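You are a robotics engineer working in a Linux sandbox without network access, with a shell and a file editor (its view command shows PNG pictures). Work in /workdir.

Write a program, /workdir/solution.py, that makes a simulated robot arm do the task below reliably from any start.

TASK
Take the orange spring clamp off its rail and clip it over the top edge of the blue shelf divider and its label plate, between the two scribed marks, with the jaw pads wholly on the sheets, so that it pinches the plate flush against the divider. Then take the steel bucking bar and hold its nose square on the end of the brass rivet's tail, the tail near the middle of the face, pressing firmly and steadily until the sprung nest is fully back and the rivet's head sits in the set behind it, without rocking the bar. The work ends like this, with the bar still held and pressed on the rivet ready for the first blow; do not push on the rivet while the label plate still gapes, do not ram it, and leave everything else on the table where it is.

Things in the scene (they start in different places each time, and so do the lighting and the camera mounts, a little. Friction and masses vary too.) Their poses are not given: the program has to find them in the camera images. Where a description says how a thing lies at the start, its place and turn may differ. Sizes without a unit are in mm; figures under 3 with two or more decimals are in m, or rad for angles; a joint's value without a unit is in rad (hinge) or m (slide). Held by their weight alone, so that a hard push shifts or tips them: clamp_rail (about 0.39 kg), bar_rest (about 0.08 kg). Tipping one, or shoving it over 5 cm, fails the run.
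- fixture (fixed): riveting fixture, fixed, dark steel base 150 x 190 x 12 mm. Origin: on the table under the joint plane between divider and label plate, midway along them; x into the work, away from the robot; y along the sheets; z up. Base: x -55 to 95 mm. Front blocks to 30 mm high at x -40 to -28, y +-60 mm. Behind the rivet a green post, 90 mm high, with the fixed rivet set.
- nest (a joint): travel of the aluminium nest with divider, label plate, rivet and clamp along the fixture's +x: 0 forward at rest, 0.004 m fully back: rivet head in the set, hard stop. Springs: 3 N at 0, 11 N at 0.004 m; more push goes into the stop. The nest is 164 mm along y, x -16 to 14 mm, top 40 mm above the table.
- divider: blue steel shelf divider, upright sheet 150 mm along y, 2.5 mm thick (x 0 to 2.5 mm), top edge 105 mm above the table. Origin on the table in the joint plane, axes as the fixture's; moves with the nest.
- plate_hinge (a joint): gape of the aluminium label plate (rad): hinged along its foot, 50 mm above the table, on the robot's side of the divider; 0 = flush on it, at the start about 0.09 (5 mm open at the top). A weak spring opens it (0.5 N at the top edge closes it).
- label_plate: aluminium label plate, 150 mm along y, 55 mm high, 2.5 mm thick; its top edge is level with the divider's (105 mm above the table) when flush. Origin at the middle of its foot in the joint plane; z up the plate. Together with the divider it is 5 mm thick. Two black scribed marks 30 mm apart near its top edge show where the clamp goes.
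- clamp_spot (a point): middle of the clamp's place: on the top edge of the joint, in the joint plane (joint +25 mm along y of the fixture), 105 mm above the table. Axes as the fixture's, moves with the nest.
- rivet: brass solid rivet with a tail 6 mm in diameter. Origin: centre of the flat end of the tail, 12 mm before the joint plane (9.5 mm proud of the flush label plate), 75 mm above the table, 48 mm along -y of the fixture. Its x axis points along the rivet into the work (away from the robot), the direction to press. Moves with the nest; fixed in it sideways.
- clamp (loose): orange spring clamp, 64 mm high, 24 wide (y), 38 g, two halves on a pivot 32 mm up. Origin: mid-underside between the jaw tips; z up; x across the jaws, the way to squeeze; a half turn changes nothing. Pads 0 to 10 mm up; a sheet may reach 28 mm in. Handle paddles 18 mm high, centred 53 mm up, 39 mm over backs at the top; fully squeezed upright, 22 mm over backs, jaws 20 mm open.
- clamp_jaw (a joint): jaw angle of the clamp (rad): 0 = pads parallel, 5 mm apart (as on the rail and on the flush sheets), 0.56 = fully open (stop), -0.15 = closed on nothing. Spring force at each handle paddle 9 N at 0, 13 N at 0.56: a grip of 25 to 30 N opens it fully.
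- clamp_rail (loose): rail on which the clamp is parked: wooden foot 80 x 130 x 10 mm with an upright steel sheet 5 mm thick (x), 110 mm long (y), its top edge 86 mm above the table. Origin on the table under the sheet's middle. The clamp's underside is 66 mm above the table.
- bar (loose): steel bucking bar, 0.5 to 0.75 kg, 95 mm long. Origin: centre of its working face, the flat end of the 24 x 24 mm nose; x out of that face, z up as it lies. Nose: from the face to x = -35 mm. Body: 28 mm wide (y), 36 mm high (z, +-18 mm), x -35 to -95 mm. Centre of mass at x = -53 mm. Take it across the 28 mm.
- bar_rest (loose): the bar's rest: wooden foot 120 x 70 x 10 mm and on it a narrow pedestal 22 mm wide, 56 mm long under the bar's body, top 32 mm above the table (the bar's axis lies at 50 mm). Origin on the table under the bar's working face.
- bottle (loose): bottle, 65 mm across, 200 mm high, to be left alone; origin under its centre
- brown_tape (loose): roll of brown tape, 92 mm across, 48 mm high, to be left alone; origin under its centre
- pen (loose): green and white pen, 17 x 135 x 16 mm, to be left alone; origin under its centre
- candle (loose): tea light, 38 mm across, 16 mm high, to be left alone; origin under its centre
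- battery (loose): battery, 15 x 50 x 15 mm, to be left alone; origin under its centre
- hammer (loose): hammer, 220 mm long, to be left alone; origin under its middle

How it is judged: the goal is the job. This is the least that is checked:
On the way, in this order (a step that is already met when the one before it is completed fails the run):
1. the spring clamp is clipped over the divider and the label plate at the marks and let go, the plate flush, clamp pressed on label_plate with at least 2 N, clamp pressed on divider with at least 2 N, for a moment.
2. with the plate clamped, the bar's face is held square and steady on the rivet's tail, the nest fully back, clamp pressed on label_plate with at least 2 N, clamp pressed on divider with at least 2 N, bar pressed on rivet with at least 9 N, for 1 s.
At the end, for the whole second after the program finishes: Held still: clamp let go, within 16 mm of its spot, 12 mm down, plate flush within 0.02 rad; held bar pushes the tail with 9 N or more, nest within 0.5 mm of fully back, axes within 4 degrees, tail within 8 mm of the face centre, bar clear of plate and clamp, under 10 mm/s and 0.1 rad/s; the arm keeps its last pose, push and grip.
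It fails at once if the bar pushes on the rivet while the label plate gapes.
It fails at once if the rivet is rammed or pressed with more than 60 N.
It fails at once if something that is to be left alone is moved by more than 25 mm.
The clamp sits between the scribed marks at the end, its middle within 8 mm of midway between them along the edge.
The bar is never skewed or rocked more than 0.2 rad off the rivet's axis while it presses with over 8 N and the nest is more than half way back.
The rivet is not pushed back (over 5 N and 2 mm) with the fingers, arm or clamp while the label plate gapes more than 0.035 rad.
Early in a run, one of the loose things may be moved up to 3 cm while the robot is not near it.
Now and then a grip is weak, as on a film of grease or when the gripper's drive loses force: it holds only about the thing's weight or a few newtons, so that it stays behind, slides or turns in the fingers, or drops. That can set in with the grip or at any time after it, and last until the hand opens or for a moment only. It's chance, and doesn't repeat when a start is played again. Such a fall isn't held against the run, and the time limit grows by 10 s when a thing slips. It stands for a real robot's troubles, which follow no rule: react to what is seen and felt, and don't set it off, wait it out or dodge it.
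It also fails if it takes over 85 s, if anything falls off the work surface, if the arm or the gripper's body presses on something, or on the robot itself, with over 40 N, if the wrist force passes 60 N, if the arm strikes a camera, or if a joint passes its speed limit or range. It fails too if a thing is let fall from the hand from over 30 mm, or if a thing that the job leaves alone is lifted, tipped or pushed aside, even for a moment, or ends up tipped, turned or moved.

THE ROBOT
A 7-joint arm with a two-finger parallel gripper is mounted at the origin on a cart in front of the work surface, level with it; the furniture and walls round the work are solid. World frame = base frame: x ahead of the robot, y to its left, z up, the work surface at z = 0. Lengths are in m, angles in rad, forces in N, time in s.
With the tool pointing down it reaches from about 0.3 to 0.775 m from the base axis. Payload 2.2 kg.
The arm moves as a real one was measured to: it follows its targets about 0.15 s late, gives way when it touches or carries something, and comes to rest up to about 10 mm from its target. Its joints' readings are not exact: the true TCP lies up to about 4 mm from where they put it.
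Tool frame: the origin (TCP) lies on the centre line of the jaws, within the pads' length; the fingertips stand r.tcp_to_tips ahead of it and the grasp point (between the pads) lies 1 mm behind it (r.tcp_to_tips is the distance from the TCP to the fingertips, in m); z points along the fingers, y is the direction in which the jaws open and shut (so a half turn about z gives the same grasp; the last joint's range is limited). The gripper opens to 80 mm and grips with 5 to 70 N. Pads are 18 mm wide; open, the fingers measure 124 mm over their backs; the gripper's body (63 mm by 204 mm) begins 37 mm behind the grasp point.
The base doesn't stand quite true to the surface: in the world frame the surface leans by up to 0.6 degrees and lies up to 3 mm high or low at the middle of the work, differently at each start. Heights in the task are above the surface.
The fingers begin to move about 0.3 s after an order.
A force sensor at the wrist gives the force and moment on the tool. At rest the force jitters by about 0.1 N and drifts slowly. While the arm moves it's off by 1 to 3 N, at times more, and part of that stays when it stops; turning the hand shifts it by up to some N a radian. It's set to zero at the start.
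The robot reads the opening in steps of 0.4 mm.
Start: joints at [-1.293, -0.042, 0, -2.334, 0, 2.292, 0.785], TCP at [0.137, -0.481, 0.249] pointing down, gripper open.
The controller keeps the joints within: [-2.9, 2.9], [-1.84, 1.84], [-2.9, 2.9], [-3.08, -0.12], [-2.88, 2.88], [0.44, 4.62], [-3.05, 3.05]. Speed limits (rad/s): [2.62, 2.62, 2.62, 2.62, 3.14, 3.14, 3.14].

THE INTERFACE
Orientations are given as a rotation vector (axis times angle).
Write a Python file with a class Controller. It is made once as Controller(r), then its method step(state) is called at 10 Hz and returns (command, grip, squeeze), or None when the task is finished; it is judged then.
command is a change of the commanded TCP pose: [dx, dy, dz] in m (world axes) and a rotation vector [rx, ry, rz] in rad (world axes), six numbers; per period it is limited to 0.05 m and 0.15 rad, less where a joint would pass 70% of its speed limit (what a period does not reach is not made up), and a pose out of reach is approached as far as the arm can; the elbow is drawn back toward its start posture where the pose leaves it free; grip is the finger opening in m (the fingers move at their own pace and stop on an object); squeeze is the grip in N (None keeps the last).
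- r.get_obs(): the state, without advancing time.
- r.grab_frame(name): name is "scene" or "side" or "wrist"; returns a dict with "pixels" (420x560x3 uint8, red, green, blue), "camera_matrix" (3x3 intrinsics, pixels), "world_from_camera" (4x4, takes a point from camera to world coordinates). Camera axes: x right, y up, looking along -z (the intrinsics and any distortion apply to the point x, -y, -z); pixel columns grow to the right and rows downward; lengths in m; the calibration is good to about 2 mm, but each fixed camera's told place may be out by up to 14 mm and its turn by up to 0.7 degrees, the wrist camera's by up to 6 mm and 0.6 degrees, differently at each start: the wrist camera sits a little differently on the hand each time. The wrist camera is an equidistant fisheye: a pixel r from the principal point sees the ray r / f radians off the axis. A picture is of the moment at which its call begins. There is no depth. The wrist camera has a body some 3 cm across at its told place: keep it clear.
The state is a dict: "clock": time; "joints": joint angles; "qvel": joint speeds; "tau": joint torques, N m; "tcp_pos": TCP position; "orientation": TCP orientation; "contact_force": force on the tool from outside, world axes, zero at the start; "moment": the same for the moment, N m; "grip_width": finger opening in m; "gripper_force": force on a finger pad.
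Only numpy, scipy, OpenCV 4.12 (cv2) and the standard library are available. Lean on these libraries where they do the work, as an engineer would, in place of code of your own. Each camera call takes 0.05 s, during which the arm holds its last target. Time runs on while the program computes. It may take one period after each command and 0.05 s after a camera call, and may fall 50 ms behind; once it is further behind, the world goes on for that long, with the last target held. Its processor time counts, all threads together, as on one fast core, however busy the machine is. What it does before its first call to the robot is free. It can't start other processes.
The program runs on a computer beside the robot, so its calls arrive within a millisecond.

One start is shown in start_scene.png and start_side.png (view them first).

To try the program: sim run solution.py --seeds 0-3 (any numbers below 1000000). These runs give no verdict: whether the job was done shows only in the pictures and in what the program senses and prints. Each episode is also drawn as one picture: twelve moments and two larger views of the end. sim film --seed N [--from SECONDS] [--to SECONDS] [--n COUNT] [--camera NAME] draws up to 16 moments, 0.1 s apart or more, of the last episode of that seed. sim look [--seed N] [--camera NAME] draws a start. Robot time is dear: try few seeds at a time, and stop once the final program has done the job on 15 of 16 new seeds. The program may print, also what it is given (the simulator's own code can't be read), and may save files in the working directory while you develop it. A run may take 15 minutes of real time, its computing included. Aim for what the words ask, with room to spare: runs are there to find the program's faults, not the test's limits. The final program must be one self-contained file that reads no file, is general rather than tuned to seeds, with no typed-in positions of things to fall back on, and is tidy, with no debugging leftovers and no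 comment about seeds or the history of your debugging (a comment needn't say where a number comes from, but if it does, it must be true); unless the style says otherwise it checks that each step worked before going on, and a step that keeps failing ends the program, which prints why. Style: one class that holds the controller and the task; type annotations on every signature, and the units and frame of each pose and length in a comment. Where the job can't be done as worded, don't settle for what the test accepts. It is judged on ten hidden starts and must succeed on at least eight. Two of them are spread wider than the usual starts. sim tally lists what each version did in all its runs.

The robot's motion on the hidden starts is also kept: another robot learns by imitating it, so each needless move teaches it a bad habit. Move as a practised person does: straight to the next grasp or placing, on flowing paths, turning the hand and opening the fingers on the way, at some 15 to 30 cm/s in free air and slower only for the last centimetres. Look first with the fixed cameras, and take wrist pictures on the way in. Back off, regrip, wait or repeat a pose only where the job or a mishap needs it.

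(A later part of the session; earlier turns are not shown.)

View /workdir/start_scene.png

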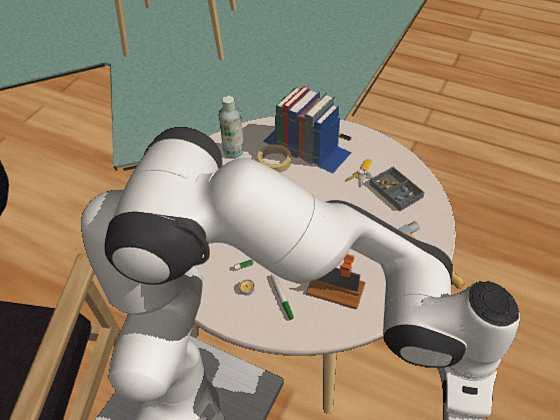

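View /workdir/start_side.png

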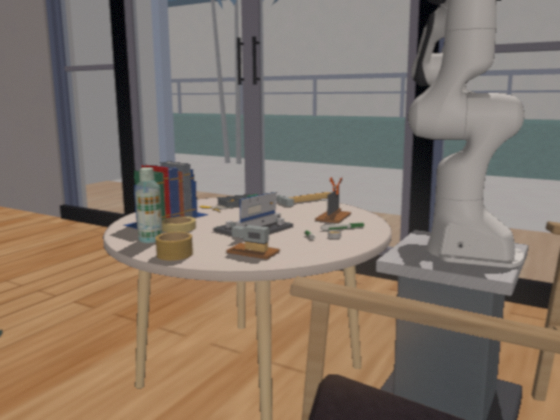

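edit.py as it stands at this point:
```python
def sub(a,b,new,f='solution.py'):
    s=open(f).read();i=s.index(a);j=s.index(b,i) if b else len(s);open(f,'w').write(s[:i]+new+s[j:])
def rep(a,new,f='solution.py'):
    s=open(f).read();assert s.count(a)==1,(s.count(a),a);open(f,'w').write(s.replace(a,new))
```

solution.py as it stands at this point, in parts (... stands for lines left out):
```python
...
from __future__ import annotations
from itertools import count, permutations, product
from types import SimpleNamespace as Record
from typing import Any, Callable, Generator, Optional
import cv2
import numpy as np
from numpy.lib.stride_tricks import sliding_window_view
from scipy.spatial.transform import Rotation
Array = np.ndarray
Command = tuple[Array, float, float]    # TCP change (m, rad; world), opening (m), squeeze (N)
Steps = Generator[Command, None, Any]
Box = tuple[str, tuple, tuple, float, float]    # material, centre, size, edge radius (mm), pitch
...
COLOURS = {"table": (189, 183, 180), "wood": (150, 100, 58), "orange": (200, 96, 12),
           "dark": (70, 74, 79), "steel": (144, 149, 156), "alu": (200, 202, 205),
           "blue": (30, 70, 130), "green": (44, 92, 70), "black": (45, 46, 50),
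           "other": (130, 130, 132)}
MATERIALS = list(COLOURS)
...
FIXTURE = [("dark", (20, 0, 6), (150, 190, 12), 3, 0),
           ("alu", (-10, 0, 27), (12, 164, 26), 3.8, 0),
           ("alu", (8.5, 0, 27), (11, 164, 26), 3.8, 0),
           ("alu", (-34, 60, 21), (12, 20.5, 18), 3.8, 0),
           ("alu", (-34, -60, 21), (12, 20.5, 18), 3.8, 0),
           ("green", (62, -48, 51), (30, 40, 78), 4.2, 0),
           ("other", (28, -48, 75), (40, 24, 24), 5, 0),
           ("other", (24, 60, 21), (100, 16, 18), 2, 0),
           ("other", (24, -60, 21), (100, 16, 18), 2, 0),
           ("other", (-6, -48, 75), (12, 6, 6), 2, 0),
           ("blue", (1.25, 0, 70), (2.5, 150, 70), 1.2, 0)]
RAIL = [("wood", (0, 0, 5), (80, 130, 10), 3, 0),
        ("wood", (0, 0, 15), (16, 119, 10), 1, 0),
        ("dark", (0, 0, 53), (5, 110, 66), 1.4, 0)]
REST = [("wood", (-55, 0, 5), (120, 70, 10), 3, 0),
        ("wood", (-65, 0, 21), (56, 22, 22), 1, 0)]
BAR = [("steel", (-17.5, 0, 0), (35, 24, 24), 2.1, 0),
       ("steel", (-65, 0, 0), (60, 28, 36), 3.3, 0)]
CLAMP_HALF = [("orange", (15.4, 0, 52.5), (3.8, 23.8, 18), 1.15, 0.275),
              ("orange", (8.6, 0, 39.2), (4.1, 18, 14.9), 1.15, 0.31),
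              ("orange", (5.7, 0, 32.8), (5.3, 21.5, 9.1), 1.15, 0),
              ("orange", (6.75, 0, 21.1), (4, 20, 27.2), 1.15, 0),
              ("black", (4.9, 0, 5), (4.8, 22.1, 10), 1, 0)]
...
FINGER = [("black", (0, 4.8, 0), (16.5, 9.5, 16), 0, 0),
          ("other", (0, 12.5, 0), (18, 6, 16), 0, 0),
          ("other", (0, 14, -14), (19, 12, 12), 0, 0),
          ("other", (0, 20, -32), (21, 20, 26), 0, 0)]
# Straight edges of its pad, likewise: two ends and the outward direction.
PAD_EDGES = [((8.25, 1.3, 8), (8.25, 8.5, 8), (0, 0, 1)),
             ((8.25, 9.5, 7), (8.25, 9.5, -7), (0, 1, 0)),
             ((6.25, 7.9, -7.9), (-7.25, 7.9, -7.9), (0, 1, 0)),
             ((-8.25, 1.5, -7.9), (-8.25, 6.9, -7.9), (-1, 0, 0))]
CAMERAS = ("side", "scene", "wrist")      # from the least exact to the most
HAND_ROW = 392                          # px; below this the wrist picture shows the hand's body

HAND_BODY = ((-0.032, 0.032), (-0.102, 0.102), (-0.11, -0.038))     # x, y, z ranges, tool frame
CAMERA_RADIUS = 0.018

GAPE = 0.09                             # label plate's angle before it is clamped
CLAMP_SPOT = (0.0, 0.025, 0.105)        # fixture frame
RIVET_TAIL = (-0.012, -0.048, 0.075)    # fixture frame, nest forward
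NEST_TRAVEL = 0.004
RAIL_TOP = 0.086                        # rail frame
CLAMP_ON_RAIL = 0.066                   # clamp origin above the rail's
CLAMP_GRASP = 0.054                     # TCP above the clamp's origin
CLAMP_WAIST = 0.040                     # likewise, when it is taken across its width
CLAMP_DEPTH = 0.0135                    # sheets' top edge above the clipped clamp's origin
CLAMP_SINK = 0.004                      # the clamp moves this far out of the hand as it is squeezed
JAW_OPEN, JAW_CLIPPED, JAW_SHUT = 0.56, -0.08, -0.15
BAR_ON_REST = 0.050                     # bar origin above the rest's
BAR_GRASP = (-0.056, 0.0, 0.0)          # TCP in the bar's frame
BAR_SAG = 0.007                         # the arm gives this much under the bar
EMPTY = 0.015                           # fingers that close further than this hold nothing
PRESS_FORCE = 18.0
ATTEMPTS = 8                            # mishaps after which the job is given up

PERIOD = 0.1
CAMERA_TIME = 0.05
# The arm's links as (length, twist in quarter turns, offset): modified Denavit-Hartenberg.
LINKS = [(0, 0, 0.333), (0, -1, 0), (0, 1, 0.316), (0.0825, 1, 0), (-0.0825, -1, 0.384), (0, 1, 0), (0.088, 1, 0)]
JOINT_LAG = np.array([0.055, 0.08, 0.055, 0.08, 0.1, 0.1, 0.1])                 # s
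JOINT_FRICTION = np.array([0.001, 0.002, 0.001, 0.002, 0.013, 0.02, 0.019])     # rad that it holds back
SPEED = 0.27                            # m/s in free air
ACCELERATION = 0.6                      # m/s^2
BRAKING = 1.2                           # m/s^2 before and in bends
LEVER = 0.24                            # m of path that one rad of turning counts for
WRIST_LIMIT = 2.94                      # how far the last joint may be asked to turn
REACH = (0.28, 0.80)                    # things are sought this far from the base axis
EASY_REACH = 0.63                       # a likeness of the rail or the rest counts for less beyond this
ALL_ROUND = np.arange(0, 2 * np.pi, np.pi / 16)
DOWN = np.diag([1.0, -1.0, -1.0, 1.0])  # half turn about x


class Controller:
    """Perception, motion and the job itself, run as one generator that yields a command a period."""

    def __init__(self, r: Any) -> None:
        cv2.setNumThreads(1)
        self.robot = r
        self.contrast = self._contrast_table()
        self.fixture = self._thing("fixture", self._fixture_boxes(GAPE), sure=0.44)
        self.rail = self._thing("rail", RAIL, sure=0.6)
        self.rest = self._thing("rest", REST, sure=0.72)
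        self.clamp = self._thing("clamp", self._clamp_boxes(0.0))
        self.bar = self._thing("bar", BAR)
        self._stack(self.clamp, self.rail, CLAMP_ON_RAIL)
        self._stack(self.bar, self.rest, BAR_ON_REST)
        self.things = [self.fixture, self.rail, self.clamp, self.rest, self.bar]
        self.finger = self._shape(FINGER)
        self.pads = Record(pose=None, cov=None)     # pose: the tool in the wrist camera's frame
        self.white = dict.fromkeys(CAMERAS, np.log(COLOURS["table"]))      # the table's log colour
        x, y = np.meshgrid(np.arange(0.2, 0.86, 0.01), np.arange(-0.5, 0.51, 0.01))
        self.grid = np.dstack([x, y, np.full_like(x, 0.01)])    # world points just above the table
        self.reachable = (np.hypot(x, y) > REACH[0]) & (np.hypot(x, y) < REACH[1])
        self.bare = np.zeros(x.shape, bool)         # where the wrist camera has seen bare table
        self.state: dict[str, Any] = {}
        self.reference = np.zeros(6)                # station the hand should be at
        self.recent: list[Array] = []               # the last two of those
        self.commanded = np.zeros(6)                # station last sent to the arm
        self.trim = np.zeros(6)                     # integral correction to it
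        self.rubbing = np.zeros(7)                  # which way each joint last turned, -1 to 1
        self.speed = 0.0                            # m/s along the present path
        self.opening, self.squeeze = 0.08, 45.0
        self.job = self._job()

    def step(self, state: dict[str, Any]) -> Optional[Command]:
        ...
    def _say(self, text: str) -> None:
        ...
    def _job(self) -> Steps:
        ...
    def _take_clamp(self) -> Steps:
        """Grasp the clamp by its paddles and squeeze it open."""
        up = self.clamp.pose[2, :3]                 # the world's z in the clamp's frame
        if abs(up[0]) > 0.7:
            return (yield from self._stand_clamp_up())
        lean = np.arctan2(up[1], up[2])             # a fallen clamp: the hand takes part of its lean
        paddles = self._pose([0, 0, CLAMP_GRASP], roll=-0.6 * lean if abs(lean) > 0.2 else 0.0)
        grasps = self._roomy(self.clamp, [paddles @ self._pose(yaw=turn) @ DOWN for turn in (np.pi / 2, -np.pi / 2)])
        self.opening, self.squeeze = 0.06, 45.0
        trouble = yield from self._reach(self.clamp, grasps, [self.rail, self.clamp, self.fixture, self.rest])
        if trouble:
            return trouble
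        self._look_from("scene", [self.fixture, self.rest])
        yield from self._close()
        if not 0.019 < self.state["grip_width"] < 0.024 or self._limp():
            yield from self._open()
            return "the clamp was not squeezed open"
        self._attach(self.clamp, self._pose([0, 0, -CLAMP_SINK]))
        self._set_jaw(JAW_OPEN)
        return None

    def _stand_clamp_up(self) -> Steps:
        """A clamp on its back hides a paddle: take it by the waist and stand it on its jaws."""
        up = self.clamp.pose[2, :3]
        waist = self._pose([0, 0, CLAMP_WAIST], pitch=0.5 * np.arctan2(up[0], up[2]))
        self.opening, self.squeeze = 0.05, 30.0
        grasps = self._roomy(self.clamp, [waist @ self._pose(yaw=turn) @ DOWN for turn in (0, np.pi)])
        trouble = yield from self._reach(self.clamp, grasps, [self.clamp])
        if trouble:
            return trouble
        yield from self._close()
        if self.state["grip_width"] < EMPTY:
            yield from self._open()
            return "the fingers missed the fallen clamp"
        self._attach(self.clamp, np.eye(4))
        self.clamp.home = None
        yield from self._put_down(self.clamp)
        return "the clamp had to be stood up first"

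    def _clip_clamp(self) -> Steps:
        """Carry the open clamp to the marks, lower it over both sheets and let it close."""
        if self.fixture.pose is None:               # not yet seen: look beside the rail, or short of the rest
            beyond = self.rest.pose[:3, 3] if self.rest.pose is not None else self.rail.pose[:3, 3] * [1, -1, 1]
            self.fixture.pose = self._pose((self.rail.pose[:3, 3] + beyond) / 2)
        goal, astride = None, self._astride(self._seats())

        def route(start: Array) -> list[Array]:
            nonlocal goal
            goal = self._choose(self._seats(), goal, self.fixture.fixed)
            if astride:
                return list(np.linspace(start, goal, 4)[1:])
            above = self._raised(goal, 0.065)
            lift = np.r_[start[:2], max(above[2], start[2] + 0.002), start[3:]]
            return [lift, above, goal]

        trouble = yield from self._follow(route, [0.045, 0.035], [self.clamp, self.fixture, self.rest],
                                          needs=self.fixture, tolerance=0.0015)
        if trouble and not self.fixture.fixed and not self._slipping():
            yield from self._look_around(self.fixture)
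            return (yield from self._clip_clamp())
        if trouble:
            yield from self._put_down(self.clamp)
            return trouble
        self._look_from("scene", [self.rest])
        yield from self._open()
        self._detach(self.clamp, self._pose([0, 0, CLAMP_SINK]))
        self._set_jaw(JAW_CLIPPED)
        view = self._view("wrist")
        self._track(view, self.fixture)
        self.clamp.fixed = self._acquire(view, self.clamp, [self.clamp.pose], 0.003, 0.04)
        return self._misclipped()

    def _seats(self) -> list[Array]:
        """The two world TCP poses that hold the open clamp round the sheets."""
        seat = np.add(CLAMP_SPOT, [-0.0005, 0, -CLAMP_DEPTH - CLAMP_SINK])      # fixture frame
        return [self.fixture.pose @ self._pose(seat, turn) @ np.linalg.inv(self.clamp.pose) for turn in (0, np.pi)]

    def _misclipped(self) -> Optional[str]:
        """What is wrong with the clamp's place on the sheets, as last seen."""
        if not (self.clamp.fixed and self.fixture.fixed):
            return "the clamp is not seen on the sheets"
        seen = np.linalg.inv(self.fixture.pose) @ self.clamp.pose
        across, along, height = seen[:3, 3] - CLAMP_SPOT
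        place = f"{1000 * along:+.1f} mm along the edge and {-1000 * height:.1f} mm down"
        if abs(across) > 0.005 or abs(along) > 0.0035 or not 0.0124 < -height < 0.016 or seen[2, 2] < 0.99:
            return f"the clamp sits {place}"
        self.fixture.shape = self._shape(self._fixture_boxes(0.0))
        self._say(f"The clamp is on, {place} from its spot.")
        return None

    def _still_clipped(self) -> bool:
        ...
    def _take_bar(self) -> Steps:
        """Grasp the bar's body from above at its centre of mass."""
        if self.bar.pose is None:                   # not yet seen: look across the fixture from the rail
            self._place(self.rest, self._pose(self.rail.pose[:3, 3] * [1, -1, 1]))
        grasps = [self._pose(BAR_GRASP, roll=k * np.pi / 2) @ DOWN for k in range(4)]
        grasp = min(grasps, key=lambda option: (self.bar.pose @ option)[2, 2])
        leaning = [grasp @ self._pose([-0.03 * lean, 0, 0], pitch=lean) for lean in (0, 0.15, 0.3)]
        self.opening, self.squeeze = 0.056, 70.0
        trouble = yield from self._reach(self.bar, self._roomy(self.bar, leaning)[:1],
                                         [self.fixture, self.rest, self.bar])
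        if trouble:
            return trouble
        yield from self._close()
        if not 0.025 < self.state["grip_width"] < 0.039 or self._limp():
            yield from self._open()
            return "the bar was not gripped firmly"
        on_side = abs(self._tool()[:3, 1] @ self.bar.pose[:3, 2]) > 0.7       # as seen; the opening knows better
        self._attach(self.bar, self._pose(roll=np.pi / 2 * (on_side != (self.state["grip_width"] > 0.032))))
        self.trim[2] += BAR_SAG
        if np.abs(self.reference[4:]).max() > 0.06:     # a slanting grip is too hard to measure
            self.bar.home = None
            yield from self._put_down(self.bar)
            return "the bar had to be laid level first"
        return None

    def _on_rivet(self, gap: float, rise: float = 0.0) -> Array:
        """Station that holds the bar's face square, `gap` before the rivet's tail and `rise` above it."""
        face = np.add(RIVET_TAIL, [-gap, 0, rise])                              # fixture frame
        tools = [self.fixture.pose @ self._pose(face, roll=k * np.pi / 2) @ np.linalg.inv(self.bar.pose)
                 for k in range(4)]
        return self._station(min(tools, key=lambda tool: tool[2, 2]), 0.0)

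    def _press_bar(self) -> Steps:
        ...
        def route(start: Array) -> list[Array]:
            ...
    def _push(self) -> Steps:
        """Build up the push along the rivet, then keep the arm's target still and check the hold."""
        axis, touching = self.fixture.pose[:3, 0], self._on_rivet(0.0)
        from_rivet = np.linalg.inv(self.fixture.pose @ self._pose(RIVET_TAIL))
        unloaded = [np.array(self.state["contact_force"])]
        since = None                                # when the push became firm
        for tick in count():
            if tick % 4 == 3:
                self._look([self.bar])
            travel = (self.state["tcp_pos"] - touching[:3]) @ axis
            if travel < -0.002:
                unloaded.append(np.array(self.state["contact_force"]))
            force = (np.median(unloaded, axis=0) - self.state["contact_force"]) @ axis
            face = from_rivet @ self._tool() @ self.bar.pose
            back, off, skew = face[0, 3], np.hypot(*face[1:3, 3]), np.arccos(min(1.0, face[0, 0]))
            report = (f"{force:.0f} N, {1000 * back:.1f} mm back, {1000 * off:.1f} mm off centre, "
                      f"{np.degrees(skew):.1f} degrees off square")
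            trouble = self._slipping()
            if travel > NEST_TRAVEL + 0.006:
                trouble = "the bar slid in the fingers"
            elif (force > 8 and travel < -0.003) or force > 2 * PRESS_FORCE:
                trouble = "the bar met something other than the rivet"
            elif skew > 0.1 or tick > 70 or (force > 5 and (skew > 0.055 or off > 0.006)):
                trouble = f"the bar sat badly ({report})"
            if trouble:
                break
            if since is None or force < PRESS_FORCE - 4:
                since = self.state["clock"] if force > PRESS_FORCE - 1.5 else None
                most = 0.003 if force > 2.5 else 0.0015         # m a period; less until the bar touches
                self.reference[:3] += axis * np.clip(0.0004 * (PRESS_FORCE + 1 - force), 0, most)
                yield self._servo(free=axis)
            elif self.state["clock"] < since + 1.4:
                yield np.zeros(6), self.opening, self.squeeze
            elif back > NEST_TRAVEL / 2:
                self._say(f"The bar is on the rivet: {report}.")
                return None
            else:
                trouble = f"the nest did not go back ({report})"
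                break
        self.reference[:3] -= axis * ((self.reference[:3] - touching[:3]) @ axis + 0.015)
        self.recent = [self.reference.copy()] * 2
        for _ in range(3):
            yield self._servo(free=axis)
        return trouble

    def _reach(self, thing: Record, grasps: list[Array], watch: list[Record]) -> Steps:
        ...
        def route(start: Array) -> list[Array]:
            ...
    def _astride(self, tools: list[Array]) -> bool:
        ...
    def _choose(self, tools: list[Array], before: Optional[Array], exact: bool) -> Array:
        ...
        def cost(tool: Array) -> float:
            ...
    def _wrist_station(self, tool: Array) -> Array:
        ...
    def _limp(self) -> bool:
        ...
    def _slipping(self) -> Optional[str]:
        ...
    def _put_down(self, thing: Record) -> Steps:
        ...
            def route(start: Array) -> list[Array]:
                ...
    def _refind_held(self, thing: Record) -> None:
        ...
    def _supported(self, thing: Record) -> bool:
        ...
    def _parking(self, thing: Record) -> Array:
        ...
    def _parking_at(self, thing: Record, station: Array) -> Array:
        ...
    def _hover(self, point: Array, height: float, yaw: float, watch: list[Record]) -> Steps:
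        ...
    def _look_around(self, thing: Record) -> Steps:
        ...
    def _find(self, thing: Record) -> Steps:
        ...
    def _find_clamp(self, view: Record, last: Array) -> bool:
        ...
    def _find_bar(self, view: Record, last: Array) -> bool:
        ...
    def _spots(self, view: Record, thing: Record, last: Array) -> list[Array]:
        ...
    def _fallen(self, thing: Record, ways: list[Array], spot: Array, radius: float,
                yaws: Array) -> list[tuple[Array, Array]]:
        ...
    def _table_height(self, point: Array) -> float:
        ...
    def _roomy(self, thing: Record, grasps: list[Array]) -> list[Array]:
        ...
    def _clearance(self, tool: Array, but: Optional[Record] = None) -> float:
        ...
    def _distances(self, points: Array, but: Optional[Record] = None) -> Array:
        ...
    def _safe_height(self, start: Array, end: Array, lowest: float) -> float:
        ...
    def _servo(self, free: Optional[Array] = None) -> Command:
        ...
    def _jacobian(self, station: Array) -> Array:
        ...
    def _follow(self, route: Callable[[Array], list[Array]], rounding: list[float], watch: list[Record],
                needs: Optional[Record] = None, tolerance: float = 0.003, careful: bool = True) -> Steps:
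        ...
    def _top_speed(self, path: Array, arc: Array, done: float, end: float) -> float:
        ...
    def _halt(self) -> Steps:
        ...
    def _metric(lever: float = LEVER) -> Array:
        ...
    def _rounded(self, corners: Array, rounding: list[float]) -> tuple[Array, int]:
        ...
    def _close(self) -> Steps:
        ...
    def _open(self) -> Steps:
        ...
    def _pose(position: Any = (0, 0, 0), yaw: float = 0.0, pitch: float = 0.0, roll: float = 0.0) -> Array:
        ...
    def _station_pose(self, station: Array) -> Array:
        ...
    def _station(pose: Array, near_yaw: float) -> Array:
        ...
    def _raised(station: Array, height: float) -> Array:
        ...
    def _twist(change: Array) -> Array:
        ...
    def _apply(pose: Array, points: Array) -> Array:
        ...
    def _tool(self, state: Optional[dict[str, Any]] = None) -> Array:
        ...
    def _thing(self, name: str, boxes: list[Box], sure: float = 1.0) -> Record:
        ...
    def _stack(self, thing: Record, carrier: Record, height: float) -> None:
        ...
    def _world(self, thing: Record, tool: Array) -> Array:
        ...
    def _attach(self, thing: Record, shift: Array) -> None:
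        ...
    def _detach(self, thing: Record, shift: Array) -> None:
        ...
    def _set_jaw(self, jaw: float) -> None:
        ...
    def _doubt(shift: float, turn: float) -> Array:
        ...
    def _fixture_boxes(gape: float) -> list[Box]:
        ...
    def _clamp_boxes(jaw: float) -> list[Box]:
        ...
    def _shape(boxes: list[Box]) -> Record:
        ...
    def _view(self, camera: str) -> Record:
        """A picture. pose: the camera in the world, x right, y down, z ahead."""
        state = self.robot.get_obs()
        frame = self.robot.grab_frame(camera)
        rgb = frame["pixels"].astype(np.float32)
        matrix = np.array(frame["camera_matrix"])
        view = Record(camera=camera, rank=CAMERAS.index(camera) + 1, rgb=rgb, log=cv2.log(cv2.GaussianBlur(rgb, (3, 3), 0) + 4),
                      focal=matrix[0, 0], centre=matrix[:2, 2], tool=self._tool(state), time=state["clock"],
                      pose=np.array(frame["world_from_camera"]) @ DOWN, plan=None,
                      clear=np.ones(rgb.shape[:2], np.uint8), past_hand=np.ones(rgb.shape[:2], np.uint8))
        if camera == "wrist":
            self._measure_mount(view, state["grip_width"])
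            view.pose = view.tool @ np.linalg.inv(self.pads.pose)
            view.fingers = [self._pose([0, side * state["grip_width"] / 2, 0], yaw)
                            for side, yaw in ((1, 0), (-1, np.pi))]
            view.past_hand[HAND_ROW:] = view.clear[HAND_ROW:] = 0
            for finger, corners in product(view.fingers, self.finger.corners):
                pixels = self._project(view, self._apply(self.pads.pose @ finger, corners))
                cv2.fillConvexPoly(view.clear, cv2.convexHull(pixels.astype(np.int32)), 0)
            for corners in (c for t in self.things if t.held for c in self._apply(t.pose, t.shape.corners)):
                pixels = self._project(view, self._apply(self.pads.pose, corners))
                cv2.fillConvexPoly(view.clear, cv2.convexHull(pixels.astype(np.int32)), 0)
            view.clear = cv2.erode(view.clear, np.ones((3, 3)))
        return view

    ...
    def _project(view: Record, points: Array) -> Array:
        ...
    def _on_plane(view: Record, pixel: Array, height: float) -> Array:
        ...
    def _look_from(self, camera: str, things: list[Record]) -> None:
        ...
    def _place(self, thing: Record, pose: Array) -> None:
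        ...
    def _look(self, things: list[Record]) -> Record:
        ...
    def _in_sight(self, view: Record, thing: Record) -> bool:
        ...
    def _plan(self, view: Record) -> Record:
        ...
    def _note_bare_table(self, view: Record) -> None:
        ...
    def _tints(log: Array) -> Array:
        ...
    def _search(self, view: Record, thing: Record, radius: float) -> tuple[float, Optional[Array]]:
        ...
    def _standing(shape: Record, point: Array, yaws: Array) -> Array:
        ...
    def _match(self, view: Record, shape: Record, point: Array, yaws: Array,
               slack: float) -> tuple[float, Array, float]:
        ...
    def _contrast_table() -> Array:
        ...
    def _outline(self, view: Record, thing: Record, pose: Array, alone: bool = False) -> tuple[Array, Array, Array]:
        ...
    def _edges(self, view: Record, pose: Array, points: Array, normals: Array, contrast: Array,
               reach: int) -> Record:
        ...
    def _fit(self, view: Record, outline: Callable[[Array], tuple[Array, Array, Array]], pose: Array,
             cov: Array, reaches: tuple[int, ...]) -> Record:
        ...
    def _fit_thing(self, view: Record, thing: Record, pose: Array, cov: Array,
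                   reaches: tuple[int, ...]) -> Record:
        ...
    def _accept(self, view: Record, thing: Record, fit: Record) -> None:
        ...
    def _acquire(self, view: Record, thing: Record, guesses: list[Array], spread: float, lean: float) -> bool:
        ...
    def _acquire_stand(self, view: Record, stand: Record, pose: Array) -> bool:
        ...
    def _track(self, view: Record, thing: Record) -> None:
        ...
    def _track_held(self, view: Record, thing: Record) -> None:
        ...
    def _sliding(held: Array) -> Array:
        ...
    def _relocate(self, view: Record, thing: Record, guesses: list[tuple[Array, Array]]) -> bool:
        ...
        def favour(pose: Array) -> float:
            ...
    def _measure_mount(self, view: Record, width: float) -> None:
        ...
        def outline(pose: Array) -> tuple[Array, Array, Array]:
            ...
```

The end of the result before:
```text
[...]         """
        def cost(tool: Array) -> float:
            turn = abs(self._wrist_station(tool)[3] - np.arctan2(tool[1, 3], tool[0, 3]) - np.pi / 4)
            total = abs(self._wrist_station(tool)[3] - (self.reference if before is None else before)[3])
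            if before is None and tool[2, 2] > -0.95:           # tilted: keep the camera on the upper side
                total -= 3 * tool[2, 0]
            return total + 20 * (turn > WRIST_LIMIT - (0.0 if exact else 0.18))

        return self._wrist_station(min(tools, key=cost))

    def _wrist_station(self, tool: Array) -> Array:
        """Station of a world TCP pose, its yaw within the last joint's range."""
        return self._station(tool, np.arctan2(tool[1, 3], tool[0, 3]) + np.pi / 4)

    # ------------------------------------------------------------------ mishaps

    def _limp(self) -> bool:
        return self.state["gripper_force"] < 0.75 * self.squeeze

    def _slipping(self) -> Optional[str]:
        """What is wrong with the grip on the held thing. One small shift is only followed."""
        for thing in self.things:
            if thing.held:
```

```bash
cd /workdir && cat > e12.py <<'EOF'
from edit import *
rep('''        if self.fixture.pose is None:               # not yet seen: look beside the rail, or short of the rest
            beyond = self.rest.pose[:3, 3] if self.rest.pose is not None else self.rail.pose[:3, 3] * [1, -1, 1]
            self.fixture.pose = self._pose((self.rail.pose[:3, 3] + beyond) / 2)
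''','''        if self.fixture.pose is None and self.rest.pose is None:
            yield from self._look_around(self.fixture)
        elif self.fixture.pose is None:             # not yet seen: look for it on the way toward the rest
            self.fixture.pose = self._pose((self.rail.pose[:3, 3] + self.rest.pose[:3, 3]) / 2)
''')
rep('''        if self.bar.pose is None:                   # not yet seen: look across the fixture from the rail
            self._place(self.rest, self._pose(self.rail.pose[:3, 3] * [1, -1, 1]))
''','''        if self.bar.pose is None:
            yield from self._look_around(self.rest)
''')
rep('''        seat = np.add(CLAMP_SPOT, [-0.0005, 0, -CLAMP_DEPTH - CLAMP_SINK])      # fixture frame''','''        seat = np.add(CLAMP_SPOT, [-0.0013, 0, -CLAMP_DEPTH - CLAMP_SINK])      # fixture frame, toward the gape''')
rep('if abs(across) > 0.005 or abs(along) > 0.0035 or','if max(abs(across), abs(along)) > 0.0035 or')
rep('''gap: float, rise: float = 0.0) -> Array:
        """Station that holds the bar's face square, `gap` before the rivet's tail and `rise` above it."""
        face = np.add(RIVET_TAIL, [-gap, 0, rise])                              # fixture frame''','''gap: float) -> Array:
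        """Station that holds the bar's face square, `gap` m before the rivet's tail."""
        face = np.add(RIVET_TAIL, [-gap, 0, 0])     # fixture frame''')
sub('HAND_BODY = ','PERIOD = 0.1','''HAND_BODY = ((-0.032, 0.032), (-0.102, 0.102), (-0.11, -0.038))     # m; x, y, z ranges in the tool frame
CAMERA_RADIUS = 0.018                   # m; the wrist camera's body

GAPE = 0.09                             # rad; the label plate before it is clamped
CLAMP_SPOT = (0.0, 0.025, 0.105)        # m, fixture frame
RIVET_TAIL = (-0.012, -0.048, 0.075)    # m, fixture frame, nest forward
NEST_TRAVEL = 0.004                     # m along the fixture's x
RAIL_TOP = 0.086                        # m above the rail's origin
CLAMP_ON_RAIL = 0.066                   # m; the clamp's origin above the rail's
CLAMP_GRASP = 0.054                     # m; TCP above the clamp's origin
CLAMP_WAIST = 0.040                     # m; likewise, when it is taken across its width
CLAMP_DEPTH = 0.0135                    # m; the sheets' top edge above the clipped clamp's origin
CLAMP_SINK = 0.004                      # m that the clamp moves out of the hand as it is squeezed
JAW_OPEN, JAW_CLIPPED, JAW_SHUT = 0.56, -0.08, -0.15    # rad
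BAR_ON_REST = 0.050                     # m; the bar's origin above the rest's
BAR_GRASP = (-0.056, 0.0, 0.0)          # m; TCP in the bar's frame
BAR_SAG = 0.007                         # m that the arm gives under the bar
EMPTY = 0.015                           # m; fingers that close further than this hold nothing
PRESS_FORCE = 18.0                      # N along the rivet
ATTEMPTS = 8                            # mishaps after which the job is given up

''')
rep('''PERIOD = 0.1
CAMERA_TIME = 0.05
# The arm's links as (length, twist in quarter turns, offset)''','''PERIOD = 0.1                            # s
CAMERA_TIME = 0.05                      # s that a picture adds to a period
# The arm's links as (length in m, twist in quarter turns, offset in m)''')
rep('# how far the last joint may be asked to turn','# rad that the last joint may be asked to turn')
rep('# things are sought this far from the base axis','# m from the base axis within which things are sought')
rep('# a likeness of the rail or the rest counts for less beyond this','# m; beyond it a likeness of the rail or the rest counts for less')
rep('ALL_ROUND = np.arange(0, 2 * np.pi, np.pi / 16)','ALL_ROUND = np.arange(0, 2 * np.pi, np.pi / 16)     # rad; headings tried for a fallen thing')
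rep('"wrist")      # from','"wrist")    # from')
rep('''        view = Record(camera=camera, rank=CAMERAS.index(camera) + 1, rgb=rgb, log=cv2.log(cv2.GaussianBlur(rgb, (3, 3), 0) + 4),
                      focal=matrix[0, 0], centre=matrix[:2, 2], tool=self._tool(state), time=state["clock"],
''','''        view = Record(camera=camera, rank=CAMERAS.index(camera) + 1, time=state["clock"],
                      rgb=rgb, log=cv2.log(cv2.GaussianBlur(rgb, (3, 3), 0) + 4),
                      focal=matrix[0, 0], centre=matrix[:2, 2], tool=self._tool(state),
''')
rep('''        self.opening, self.squeeze = 0.08, 45.0
''','''        self.opening, self.squeeze = 0.08, 45.0     # m and N ordered of the fingers
''')
rep('''        """Grasp the clamp by its paddles''','''        """Grasp the clamp by its paddles''')
rep('''            back, off, skew = face[0, 3], np.hypot(*face[1:3, 3]), np.arccos(min(1.0, face[0, 0]))
''','''            back, off, skew = face[0, 3], np.hypot(*face[1:3, 3]), np.arccos(min(1.0, face[0, 0]))      # m, m, rad
''')
rep('''            face = from_rivet @ self._tool() @ self.bar.pose
''','''            face = from_rivet @ self._tool() @ self.bar.pose    # the bar in the frame of the unpushed tail
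''')
rep('''self._on_rivet(0.0)
        from_rivet''','''self._on_rivet(0.0)    # world direction; station
        from_rivet''')
rep('''        across, along, height = seen[:3, 3] - CLAMP_SPOT
''','''        across, along, height = seen[:3, 3] - CLAMP_SPOT        # m, fixture frame
''')
rep('''        paddles = self._pose([0, 0, CLAMP_GRASP], roll=-0.6 * lean if abs(lean) > 0.2 else 0.0)
''','''        paddles = self._pose([0, 0, CLAMP_GRASP], roll=-0.6 * lean if abs(lean) > 0.2 else 0.0)    # clamp frame
''')
rep('''pitch=0.5 * np.arctan2(up[0], up[2]))
''','''pitch=0.5 * np.arctan2(up[0], up[2]))      # clamp frame
''')
rep('''@ DOWN for k in range(4)]
        grasp = min''','''@ DOWN for k in range(4)]      # TCP in the bar's frame
        grasp = min''')
rep('''for lean in (0, 0.15, 0.3)]
''','''for lean in (0, 0.15, 0.3)]    # for tight spots
''')
EOF
python e12.py; awk 'length>120{print FNR": "length}' solution.py; sed -n 410,800p solution.py
```

```text
        """Station of a world TCP pose, its yaw within the last joint's range."""
        return self._station(tool, np.arctan2(tool[1, 3], tool[0, 3]) + np.pi / 4)

    # ------------------------------------------------------------------ mishaps

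    def _limp(self) -> bool:
        return self.state["gripper_force"] < 0.75 * self.squeeze

    def _slipping(self) -> Optional[str]:
        """What is wrong with the grip on the held thing. One small shift is only followed."""
        for thing in self.things:
            if thing.held:
                moved = np.linalg.inv(thing.gripped) @ thing.pose
                shift = np.linalg.norm(self._apply(moved, np.linalg.inv(thing.pose)[:3, 3])
                                       - np.linalg.inv(thing.pose)[:3, 3])
                if abs(self.state["grip_width"] - thing.width) > 0.003 or self._limp():
                    return f"the grip on the {thing.name} gave way"
                if thing.misses > 1 or thing.slides > 1 or shift > 0.006 or np.trace(moved[:3, :3]) < 2.98:
                    return f"the {thing.name} slid in the fingers"
        return None

    def _put_down(self, thing: Record) -> Steps:
        """Free the hand for a fresh grip: leave the thing where it is supported, else on bare table."""
        yield from self._halt()
        if thing is self.clamp and thing.width < 0.024:
            self._set_jaw(np.interp(self.state["grip_width"], [0.0215, 0.039, 0.0435], [JAW_OPEN, 0, JAW_SHUT]))
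        if self.state["grip_width"] > EMPTY:
            self._refind_held(thing)
        supported = self._supported(thing)
        if self.state["grip_width"] > EMPTY and not supported:
            goal = self._parking(thing)
            height = self._safe_height(self.reference, goal, max(self.reference[2], goal[2] + 0.03))

            def route(start: Array) -> list[Array]:
                return [np.r_[start[:2], height + 0.001, start[3:]], np.r_[goal[:2], height, goal[3:]],
                        self._parking_at(thing, goal)]

            yield from self._follow(route, [0.02, 0.02], [thing], tolerance=0.002, careful=False)
        yield from self._open()
        self._detach(thing, np.eye(4))
        thing.fixed = False
        if thing is self.clamp:
            self._set_jaw(JAW_CLIPPED if supported else JAW_SHUT)

    def _refind_held(self, thing: Record) -> None:
        """Find a thing that has slid or turned between the pads; failing that, its last pose stands."""
        view = self._view("wrist")
        turned = [view.tool @ self._pose(pitch=pitch) @ thing.pose for pitch in np.arange(-1.5, 1.51, 0.1)]
        shifts = np.array(list(product(np.arange(-0.03, 0.031, 0.002), [0], np.arange(-0.016, 0.031, 0.002))))
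        self._relocate(view, thing, [(pose, shifts @ view.tool[:3, :3].T) for pose in turned])

    def _supported(self, thing: Record) -> bool:
        """Whether the held thing may be let go where it is."""
        pose = self._tool() @ thing.pose
        if thing is self.clamp:
            for sheet, top in ((self.rail, RAIL_TOP), (self.fixture, CLAMP_SPOT[2])):
                if sheet.pose is not None:
                    x, y, z = self._apply(np.linalg.inv(sheet.pose), pose[:3, 3])
                    if abs(x) < 0.006 and abs(y) < 0.05 and top - 0.03 < z < top - 0.003:
                        return True
        return thing.home is not None and np.linalg.norm(
            self._apply(pose, thing.shape.centre[-1]) - self._apply(thing.home, thing.shape.centre[-1])) < 0.008

    def _parking(self, thing: Record) -> Array:
        """The nearest station that sets the held thing on bare table with room round the hand."""
        room = 0.01 * cv2.distanceTransform((self.bare & self.reachable).astype(np.uint8), cv2.DIST_L2, 3)
        here = self._parking_at(thing, self.reference)
        lying = self._apply(self._station_pose(here) @ thing.pose, thing.shape.corners.reshape(-1, 3))
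        cells = np.round((lying[:, :2] - here[:2]) / 0.01).astype(int)
        least = np.min([np.roll(room, (-row, -column), (0, 1)) for column, row in cells], axis=0)
        distance = np.linalg.norm(self.grid[..., :2] - here[:2], axis=2)
        fits = (least > 0.012) & (room > 0.038) & (np.linalg.norm(self.grid, axis=2) > 0.34)
        for point in self.grid[fits][np.argsort(distance[fits])[:240:2]]:
            goal = self._parking_at(thing, np.r_[point, here[3:]])
            if self._clearance(self._station_pose(goal)) > 0.015:
                return goal
        raise RuntimeError(f"there is no room to put the {thing.name} down")

    def _parking_at(self, thing: Record, station: Array) -> Array:
        """Station with the same x and y that stands the clamp, or lays the bar, on the table."""
        tool = self._station_pose(station)
        axes = (tool @ thing.pose)[:3, :3]
        sides = np.c_[axes[:, 1:], -axes[:, 1:]]
        up = axes[:, 2] if thing is self.clamp else sides[:, sides[2].argmax()]
        tool[:3, :3] = Rotation.align_vectors([0, 0, 1], up)[0].as_matrix() @ tool[:3, :3]
        lowest = self._apply(tool @ thing.pose, thing.shape.corners)[..., 2].min()
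        return self._raised(self._station(tool, station[3]), self._table_height(station) - lowest)

    def _hover(self, point: Array, height: float, yaw: float, watch: list[Record]) -> Steps:
        """Bring the hand, pointing down, to `height` over a world point or as near it as it reaches."""
        radius = np.hypot(*point[:2])
        goal = np.r_[point[:2] * np.clip(radius, 0.34, 0.72) / radius, height, yaw, 0, 0]
        yield from self._follow(lambda start: [np.r_[start[:2], max(start[2], height) + 0.001, start[3:]], goal],
                                [0.04], watch, tolerance=0.02, careful=False)

    def _look_around(self, thing: Record) -> Steps:
        """Swing the wrist camera over the table until it finds the fixture, the rail or the rest."""
        thing.pose, thing.rough = None, 0
        for bearing in np.copysign(0.5, self.reference[1]) * np.array([1, 0, -1]):
            yield from self._hover(np.array([np.cos(bearing), np.sin(bearing)]) * 0.47, 0.27, bearing, [thing])
            if thing.fixed:
                return
        raise RuntimeError(f"the {thing.name} cannot be found")

    def _find(self, thing: Record) -> Steps:
        """Look for the clamp or the bar after a mishap: where it was let go, else from above."""
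        if thing.seen_at and self._acquire(self._view("wrist"), thing, [thing.pose], 0.003, 0.05):
            return
        self.opening = 0.07
        if thing.carrier is not None and not thing.carrier.fixed:
            yield from self._look_around(thing.carrier)
        last = self._apply(thing.pose, thing.shape.centre[-1])
        offsets = [(0, 0), (-0.1, 0), (0, 0.12), (0, -0.12), (0.1, 0)] if thing.carrier is None else [(0, 0)] * 2
        for tries, offset in enumerate(offsets):
            point = last + [*offset, 0]
            if tries == 1 and thing is self.clamp:
                point = [*self._spots(self._view("scene"), thing, last), point][0]
            yield from self._hover(point, 0.23 if tries else 0.19, self.reference[3], [])
            view = self._look([self.fixture, self.rail, self.rest])
            if self._find_clamp(view, last) if thing is self.clamp else self._find_bar(view, last):
                return
        raise RuntimeError(f"the {thing.name} cannot be found")

    def _find_clamp(self, view: Record, last: Array) -> bool:
        """Seek the clamp on either sheet, then fallen round the world point `last`."""
        for sheet, top, jaw in ((self.rail, RAIL_TOP, 0.0), (self.fixture, CLAMP_SPOT[2], JAW_CLIPPED)):
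            if sheet.seen_at:
                self._set_jaw(jaw)
                shifts = np.array(list(product([-0.002, 0, 0.002], np.arange(-0.06, 0.061, 0.003),
                                               np.arange(-0.03, 0.0, 0.003)))) @ sheet.pose[:3, :3].T
                if self._relocate(view, self.clamp, [(sheet.pose @ self._pose([0, 0, top], roll=roll), shifts)
                                                     for roll in np.arange(-0.8, 0.81, 0.2)]):
                    return True
        self._set_jaw(JAW_SHUT)
        ways = [self._pose(roll=np.pi / 2), self._pose(pitch=1.35), np.eye(4)]      # on its side, back, jaws
        return any(self._relocate(view, self.clamp, self._fallen(self.clamp, ways, spot, 0.032, ALL_ROUND))
                   for spot in [*self._spots(view, self.clamp, last), last])

    def _find_bar(self, view: Record, last: Array) -> bool:
        """Seek the bar where it was let go, on its rest, then fallen round the world point `last`."""
        shifts = np.array(list(product(np.arange(-0.015, 0.016, 0.003), np.arange(-0.009, 0.01, 0.003), [0])))
        known = [self.bar.pose, self.rest.pose @ self._pose([0, 0, BAR_ON_REST])]
        near = [(pose @ self._pose(yaw=yaw), shifts @ pose[:3, :3].T) for pose in known for yaw in (-0.15, 0, 0.15)]
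        if self._relocate(view, self.bar, near):
            return True
        ways = [self._pose(pitch=pitch, roll=roll) for pitch in (0, -0.3, 0.3) for roll in (0, np.pi / 2)]
        heading = np.arctan2(self.bar.pose[1, 0], self.bar.pose[0, 0])
        searches = [(last, 0.084, heading + np.linspace(-0.8, 0.8, 9))]
        searches += [(spot, 0.04, ALL_ROUND) for spot in [last, *self._spots(view, self.bar, last)[:2]]]
        return self.bar.carrier is None and any(
            self._relocate(view, self.bar, self._fallen(self.bar, ways, *search)) for search in searches)

    def _spots(self, view: Record, thing: Record, last: Array) -> list[Array]:
        """The likeliest world points near `last` with the thing's hue: deep orange, or steel's faint blue."""
        plan = self._plan(view)
        distance = np.linalg.norm(self.grid[..., :2] - last[:2], axis=2)
        if thing is self.clamp:
            like = np.maximum(plan.warmth - (1.0 if view.camera == "wrist" else 1.5), 0) * (distance < 0.3)
        else:
            like = np.clip(-plan.warmth, 0, 0.1) * plan.table * np.clip(2 - distance / 0.1, 0, 1)
            like *= np.linalg.norm(self.grid, axis=2) < EASY_REACH + 0.02
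            like *= self._distances(self.grid + [0, 0, 0.02], thing) > 0.02
        like = cv2.GaussianBlur(like * self.reachable, (0, 0), 1.5)
        peaks = (like > 0.02) & (like == cv2.dilate(like, np.ones((7, 7))))
        return list(self.grid[peaks][np.argsort(-like[peaks])[:3]])

    def _fallen(self, thing: Record, ways: list[Array], spot: Array, radius: float,
                yaws: Array) -> list[tuple[Array, Array]]:
        """World poses, each with shifts to try, of a thing lying within `radius` m of a world point."""
        steps, lifts = np.arange(-radius, radius + 0.001, 0.004), {0.0}
        for stand in (self.fixture, self.rail, self.rest):
            if stand.seen_at:
                local = self._apply(np.linalg.inv(stand.pose), spot) - stand.shape.centre[0]
                if np.all(np.abs(local[:2]) < stand.shape.half[0, :2] + 0.01):
                    lifts.add(2 * stand.shape.half[0, 2])
        shifts = np.array(list(product(steps, steps, lifts)))
        guesses = []
        for way, yaw in product(ways, yaws):
            pose = self._pose(yaw=yaw) @ way
            corners = self._apply(pose, thing.shape.corners).reshape(-1, 3)
            pose[:3, 3] = np.r_[spot[:2] - corners[:, :2].mean(0), self._table_height(spot) - corners[:, 2].min()]
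            guesses.append((pose, shifts))
        return guesses

    # ------------------------------------------------------------------ room round the hand

    def _table_height(self, point: Array) -> float:
        """World z of the table under a world point."""
        ground = next((thing.pose for thing in (self.fixture, self.rail) if thing.fixed), np.eye(4))
        return float(ground[2, 3] - ground[:2, 2] @ (point[:2] - ground[:2, 3]))

    def _roomy(self, thing: Record, grasps: list[Array]) -> list[Array]:
        """Those grasps (TCP poses in its frame) of a fallen thing that the hand can come down to freely."""
        if thing.carrier is not None:
            return grasps
        rooms = [min(self._clearance(self._pose([0, 0, height]) @ thing.pose @ grasp, thing)
                     for height in (0, 0.03, 0.06, 0.09)) for grasp in grasps]
        if max(rooms) < 0.002:
            raise RuntimeError(f"there is no room to take the {thing.name} where it lies")
        return [grasp for grasp, room in zip(grasps, rooms) if room >= min(0.012, max(rooms))]

    def _clearance(self, tool: Array, but: Optional[Record] = None) -> float:
        """Least distance from the hand's body, camera and load at a world TCP pose to all things `but` one."""
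        body = np.array(list(product(*(np.linspace(*span, n) for span, n in zip(HAND_BODY, (4, 11, 2))))))
        held = [self._apply(thing.pose, thing.shape.point[::6]) for thing in self.things if thing.held]
        points = self._apply(tool, np.vstack([np.linalg.inv(self.pads.pose)[:3, 3], body, *held]))
        distances = self._distances(points, but)
        return min(distances[0] - CAMERA_RADIUS, distances.min())

    def _distances(self, points: Array, but: Optional[Record] = None) -> Array:
        """Distance from each world point to the nearest thing that is not in the hand, `but` one."""
        least = np.ones(points.shape[:-1])
        for thing in self.things:
            if thing.pose is not None and not thing.held and thing is not but:
                local = self._apply(np.linalg.inv(thing.pose), points)[..., None, :] - thing.shape.centre
                outside = np.abs(np.einsum("...bj,bji->...bi", local, thing.shape.axes)) - thing.shape.half
                least = np.minimum(least, np.linalg.norm(np.maximum(outside, 0), axis=-1).min(-1))
        return least

    def _safe_height(self, start: Array, end: Array, lowest: float) -> float:
        """The lowest TCP height, from `lowest` up, at which the hand can pass between two stations."""
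        samples = 2 + int(np.linalg.norm((end - start) * self._metric()) / 0.025)
        for height in np.arange(lowest, 0.23, 0.015):
            way = np.linspace(start, end, samples)
            way[:, 2] = height
            needed = min(0.02, *(self._clearance(self._station_pose(way[k])) - 0.003 for k in (0, -1)))
            if needed > 0.004 and all(self._clearance(self._station_pose(station)) > needed for station in way[1:-1]):
                return float(height)
        return max(lowest, 0.23)

    # ------------------------------------------------------------------ motion

    def _servo(self, free: Optional[Array] = None) -> Command:
        """The command that brings the hand to the reference; along `free` (world) it may give way.

        Joint friction is fed forward, and what error is left is integrated, most when moving slowly.
        """
        measured = self._station(self._tool(), self.reference[3])
        jacobian = self._jacobian(measured)
        error = self.recent[0] - measured - jacobian @ (JOINT_LAG * self.state["qvel"])
        if free is not None:
            error[:3] -= free * (error[:3] @ free)
        if error[:3] @ self.state["contact_force"] >= -13 * np.linalg.norm(error[:3]):      # not blocked by 13 N
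            self.trim += error * 0.45 / (1 + (self.speed / 0.06) ** 2)
        turning = np.linalg.pinv(jacobian) @ (self.reference - self.recent[-1])
        self.rubbing += (np.sign(turning) - self.rubbing) * (1 - np.exp(-np.abs(turning) / 0.0014))
        self.recent = self.recent[1:] + [self.reference.copy()]
        change = self.reference + self.trim + jacobian @ (JOINT_FRICTION * self.rubbing) - self.commanded
        change /= max(1.0, np.linalg.norm(change[:3]) / 0.048, np.linalg.norm(change[3:]) / 0.145)
        before, after = self._station_pose(self.commanded), self._station_pose(self.commanded + change)
        self.commanded = self.commanded + change
        turn = Rotation.from_matrix(after[:3, :3] @ before[:3, :3].T).as_rotvec()
        return np.r_[change[:3], turn], self.opening, self.squeeze

    def _jacobian(self, station: Array) -> Array:
        """Change of the station per rad of each joint, for a hand that is near upright."""
        link, columns = np.eye(4), []
        cos, sin = np.cos(station[3]), np.sin(station[3])
        for (length, twist, offset), angle in zip(LINKS, self.state["joints"]):
            link = link @ self._pose([length, 0, 0], roll=twist * np.pi / 2) @ self._pose([0, 0, offset], angle)
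            x, y, z = axis = link[:3, 2]
            columns.append([*np.cross(axis, station[:3] - link[:3, 3]), z, cos * y - sin * x, cos * x + sin * y])
        return np.transpose(columns)

    def _follow(self, route: Callable[[Array], list[Array]], rounding: list[float], watch: list[Record],
                needs: Optional[Record] = None, tolerance: float = 0.003, careful: bool = True) -> Steps:
        """Move through the stations that `route` gives for a start, while the wrist camera corrects them.

        Corners are rounded by `rounding` (m). The last is not passed without a fresh fix on `needs`.
        A `careful` move stops, and returns why, when a grip slips; any move stops at a bump or a drop.
        """
        corners = np.array([self.reference, *route(self.reference)])
        calm = np.array(self.state["contact_force"])
        place, waited = 0.0, 0
        for tick in count():
            duration = PERIOD
            if watch and tick % 2:
                self._look(watch)
                duration += CAMERA_TIME
            trouble = self._slipping() if careful or self.state["grip_width"] < EMPTY else None
            if np.linalg.norm(self.state["contact_force"] - calm) > 18:
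                trouble = "the hand bumped into something"
            if waited > 15:
                trouble = f"the wrist camera does not find the {needs.name}"
            if trouble:
                yield from self._halt()
                return trouble
            shift = np.array(route(corners[0])) - corners[1:]
            size = np.abs(shift * self._metric()).max()
            if size > 0.3:                          # the other way round after all: set out afresh
                corners, place = np.array([self.reference, *route(self.reference)]), 0.0
                self.speed = min(self.speed, 0.05)
            else:
                corners[1:] += shift * min(1.0 if size < 0.002 else 0.6, 0.015 / max(size, 1e-9))
            path, gate = self._rounded(corners, rounding)
            arc = np.r_[0, np.cumsum(np.linalg.norm(np.diff(path, axis=0) * self._metric(), axis=1) + 1e-9)]
            done = np.interp(place, np.arange(len(arc)), arc)
            ready = needs is None or (needs.fixed and self.state["clock"] - needs.seen_at < 0.8 and size < 0.012)
            end = arc[-1] if ready or done > arc[gate] + 0.001 else arc[gate]
            self.speed = min(self.speed + ACCELERATION * duration, self._top_speed(path, arc, done, end))
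            if done > arc[gate] and end - done > 0.012 and (needs or not careful):
                leg = corners[-1, :3] - corners[-2, :3]         # on the last leg, let the hand get in line
                astray = np.linalg.norm(np.cross(self.state["tcp_pos"] - corners[-1, :3], leg))
                astray = max(0.0, astray / (np.linalg.norm(leg) + 1e-9) - tolerance)
                self.speed = min(self.speed, max(0.012, 0.06 + 4.0 * (end - done - 0.02) - 9.0 * astray))
            done = min(end, done + self.speed * duration)
            place = np.interp(done, arc, np.arange(len(arc)))
            self.reference = np.array([np.interp(done, arc, column) for column in path.T])
            yield self._servo()
            if done >= arc[-1]:
                break
            waited += done >= end and not (needs.fixed and size >= 0.012)
        self.speed = 0.0
        for _ in range(8):
            measured = self._station(self._tool(), self.reference[3])
            if np.linalg.norm((self.reference - measured) * self._metric(0.05)) < tolerance:
                break
            yield self._servo()
        return self._slipping() if careful else None

    def _top_speed(self, path: Array, arc: Array, done: float, end: float) -> float:
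        """Speed allowed `done` m along a path by its bends ahead and by a stop at `end` m."""
        lengths = np.diff(arc)
        headings = np.diff(path, axis=0) * self._metric() / lengths[:, None]
        bends = np.linalg.norm(np.diff(headings, axis=0), axis=1) * 2 / (lengths[1:] + lengths[:-1])
        ahead = arc[1:-1] - done
        speeds = np.sqrt(BRAKING / (bends + 1e-6) + 2 * BRAKING * np.abs(ahead))
        return min(0.011 + 1.55 * max(end - done, 0), speeds[ahead > 0].min(initial=SPEED))

    def _halt(self) -> Steps:
        """Stop about where the hand is."""
        if self.speed > 0:
            self.reference, self.speed = self.recent[0].copy(), 0.0
            for _ in range(2):
                yield self._servo()

    @staticmethod
    def _metric(lever: float = LEVER) -> Array:
        """Weights that turn a difference of stations into m."""
        return np.repeat([1.0, lever], 3)

    def _rounded(self, corners: Array, rounding: list[float]) -> tuple[Array, int]:
        """Stations along a polyline with Bezier corners, and the index of the last corner's middle."""
        lengths = np.linalg.norm(np.diff(corners, axis=0) * self._metric(), axis=1) + 1e-9
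        claims = np.r_[0, rounding, 0]
        share = np.minimum(1.0, 0.98 * lengths / (claims[:-1] + claims[1:] + 1e-9))
        t = np.linspace(0, 1, 11)[:, None]
        path = [corners[:1]]
        for i, radius in enumerate(rounding, 1):
            enter = corners[i] + (corners[i - 1] - corners[i]) * radius * share[i - 1] / lengths[i - 1]
            leave = corners[i] + (corners[i + 1] - corners[i]) * radius * share[i] / lengths[i]
            path.append((1 - t) ** 2 * enter + 2 * t * (1 - t) * corners[i] + t ** 2 * leave)
        stations = np.vstack(path + [corners[-1:]])
        return stations, max(0, len(stations) - 7)

    def _close(self) -> Steps:
        """Close the fingers until they have stopped."""
        self.opening, last = 0.0, self.state["grip_width"]
        for _ in range(25):
            yield self._servo()
            if self.state["gripper_force"] > 1 and abs(self.state["grip_width"] - last) < 0.0005:
                return
            last = self.state["grip_width"]
            if last < EMPTY:
                return

    def _open(self) -> Steps:
        """Open the fingers until they are clear of what they held."""
        self.opening = 0.058
        for _ in range(25):
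            if self.state["grip_width"] > self.opening - 0.005:
                return
            yield self._servo()

    # ------------------------------------------------------------------ poses

    @staticmethod
    def _pose(position: Any = (0, 0, 0), yaw: float = 0.0, pitch: float = 0.0, roll: float = 0.0) -> Array:
        pose = np.eye(4)
        pose[:3, :3] = Rotation.from_euler("ZYX", [yaw, pitch, roll]).as_matrix()
        pose[:3, 3] = position
        return pose

    def _station_pose(self, station: Array) -> Array:
        return self._pose(station[:3], *station[3:]) @ DOWN

    @staticmethod
    def _station(pose: Array, near_yaw: float) -> Array:
        yaw, pitch, roll = Rotation.from_matrix((pose @ DOWN)[:3, :3]).as_euler("ZYX")
        return np.r_[pose[:3, 3], near_yaw + (yaw - near_yaw + np.pi) % (2 * np.pi) - np.pi, pitch, roll]
```

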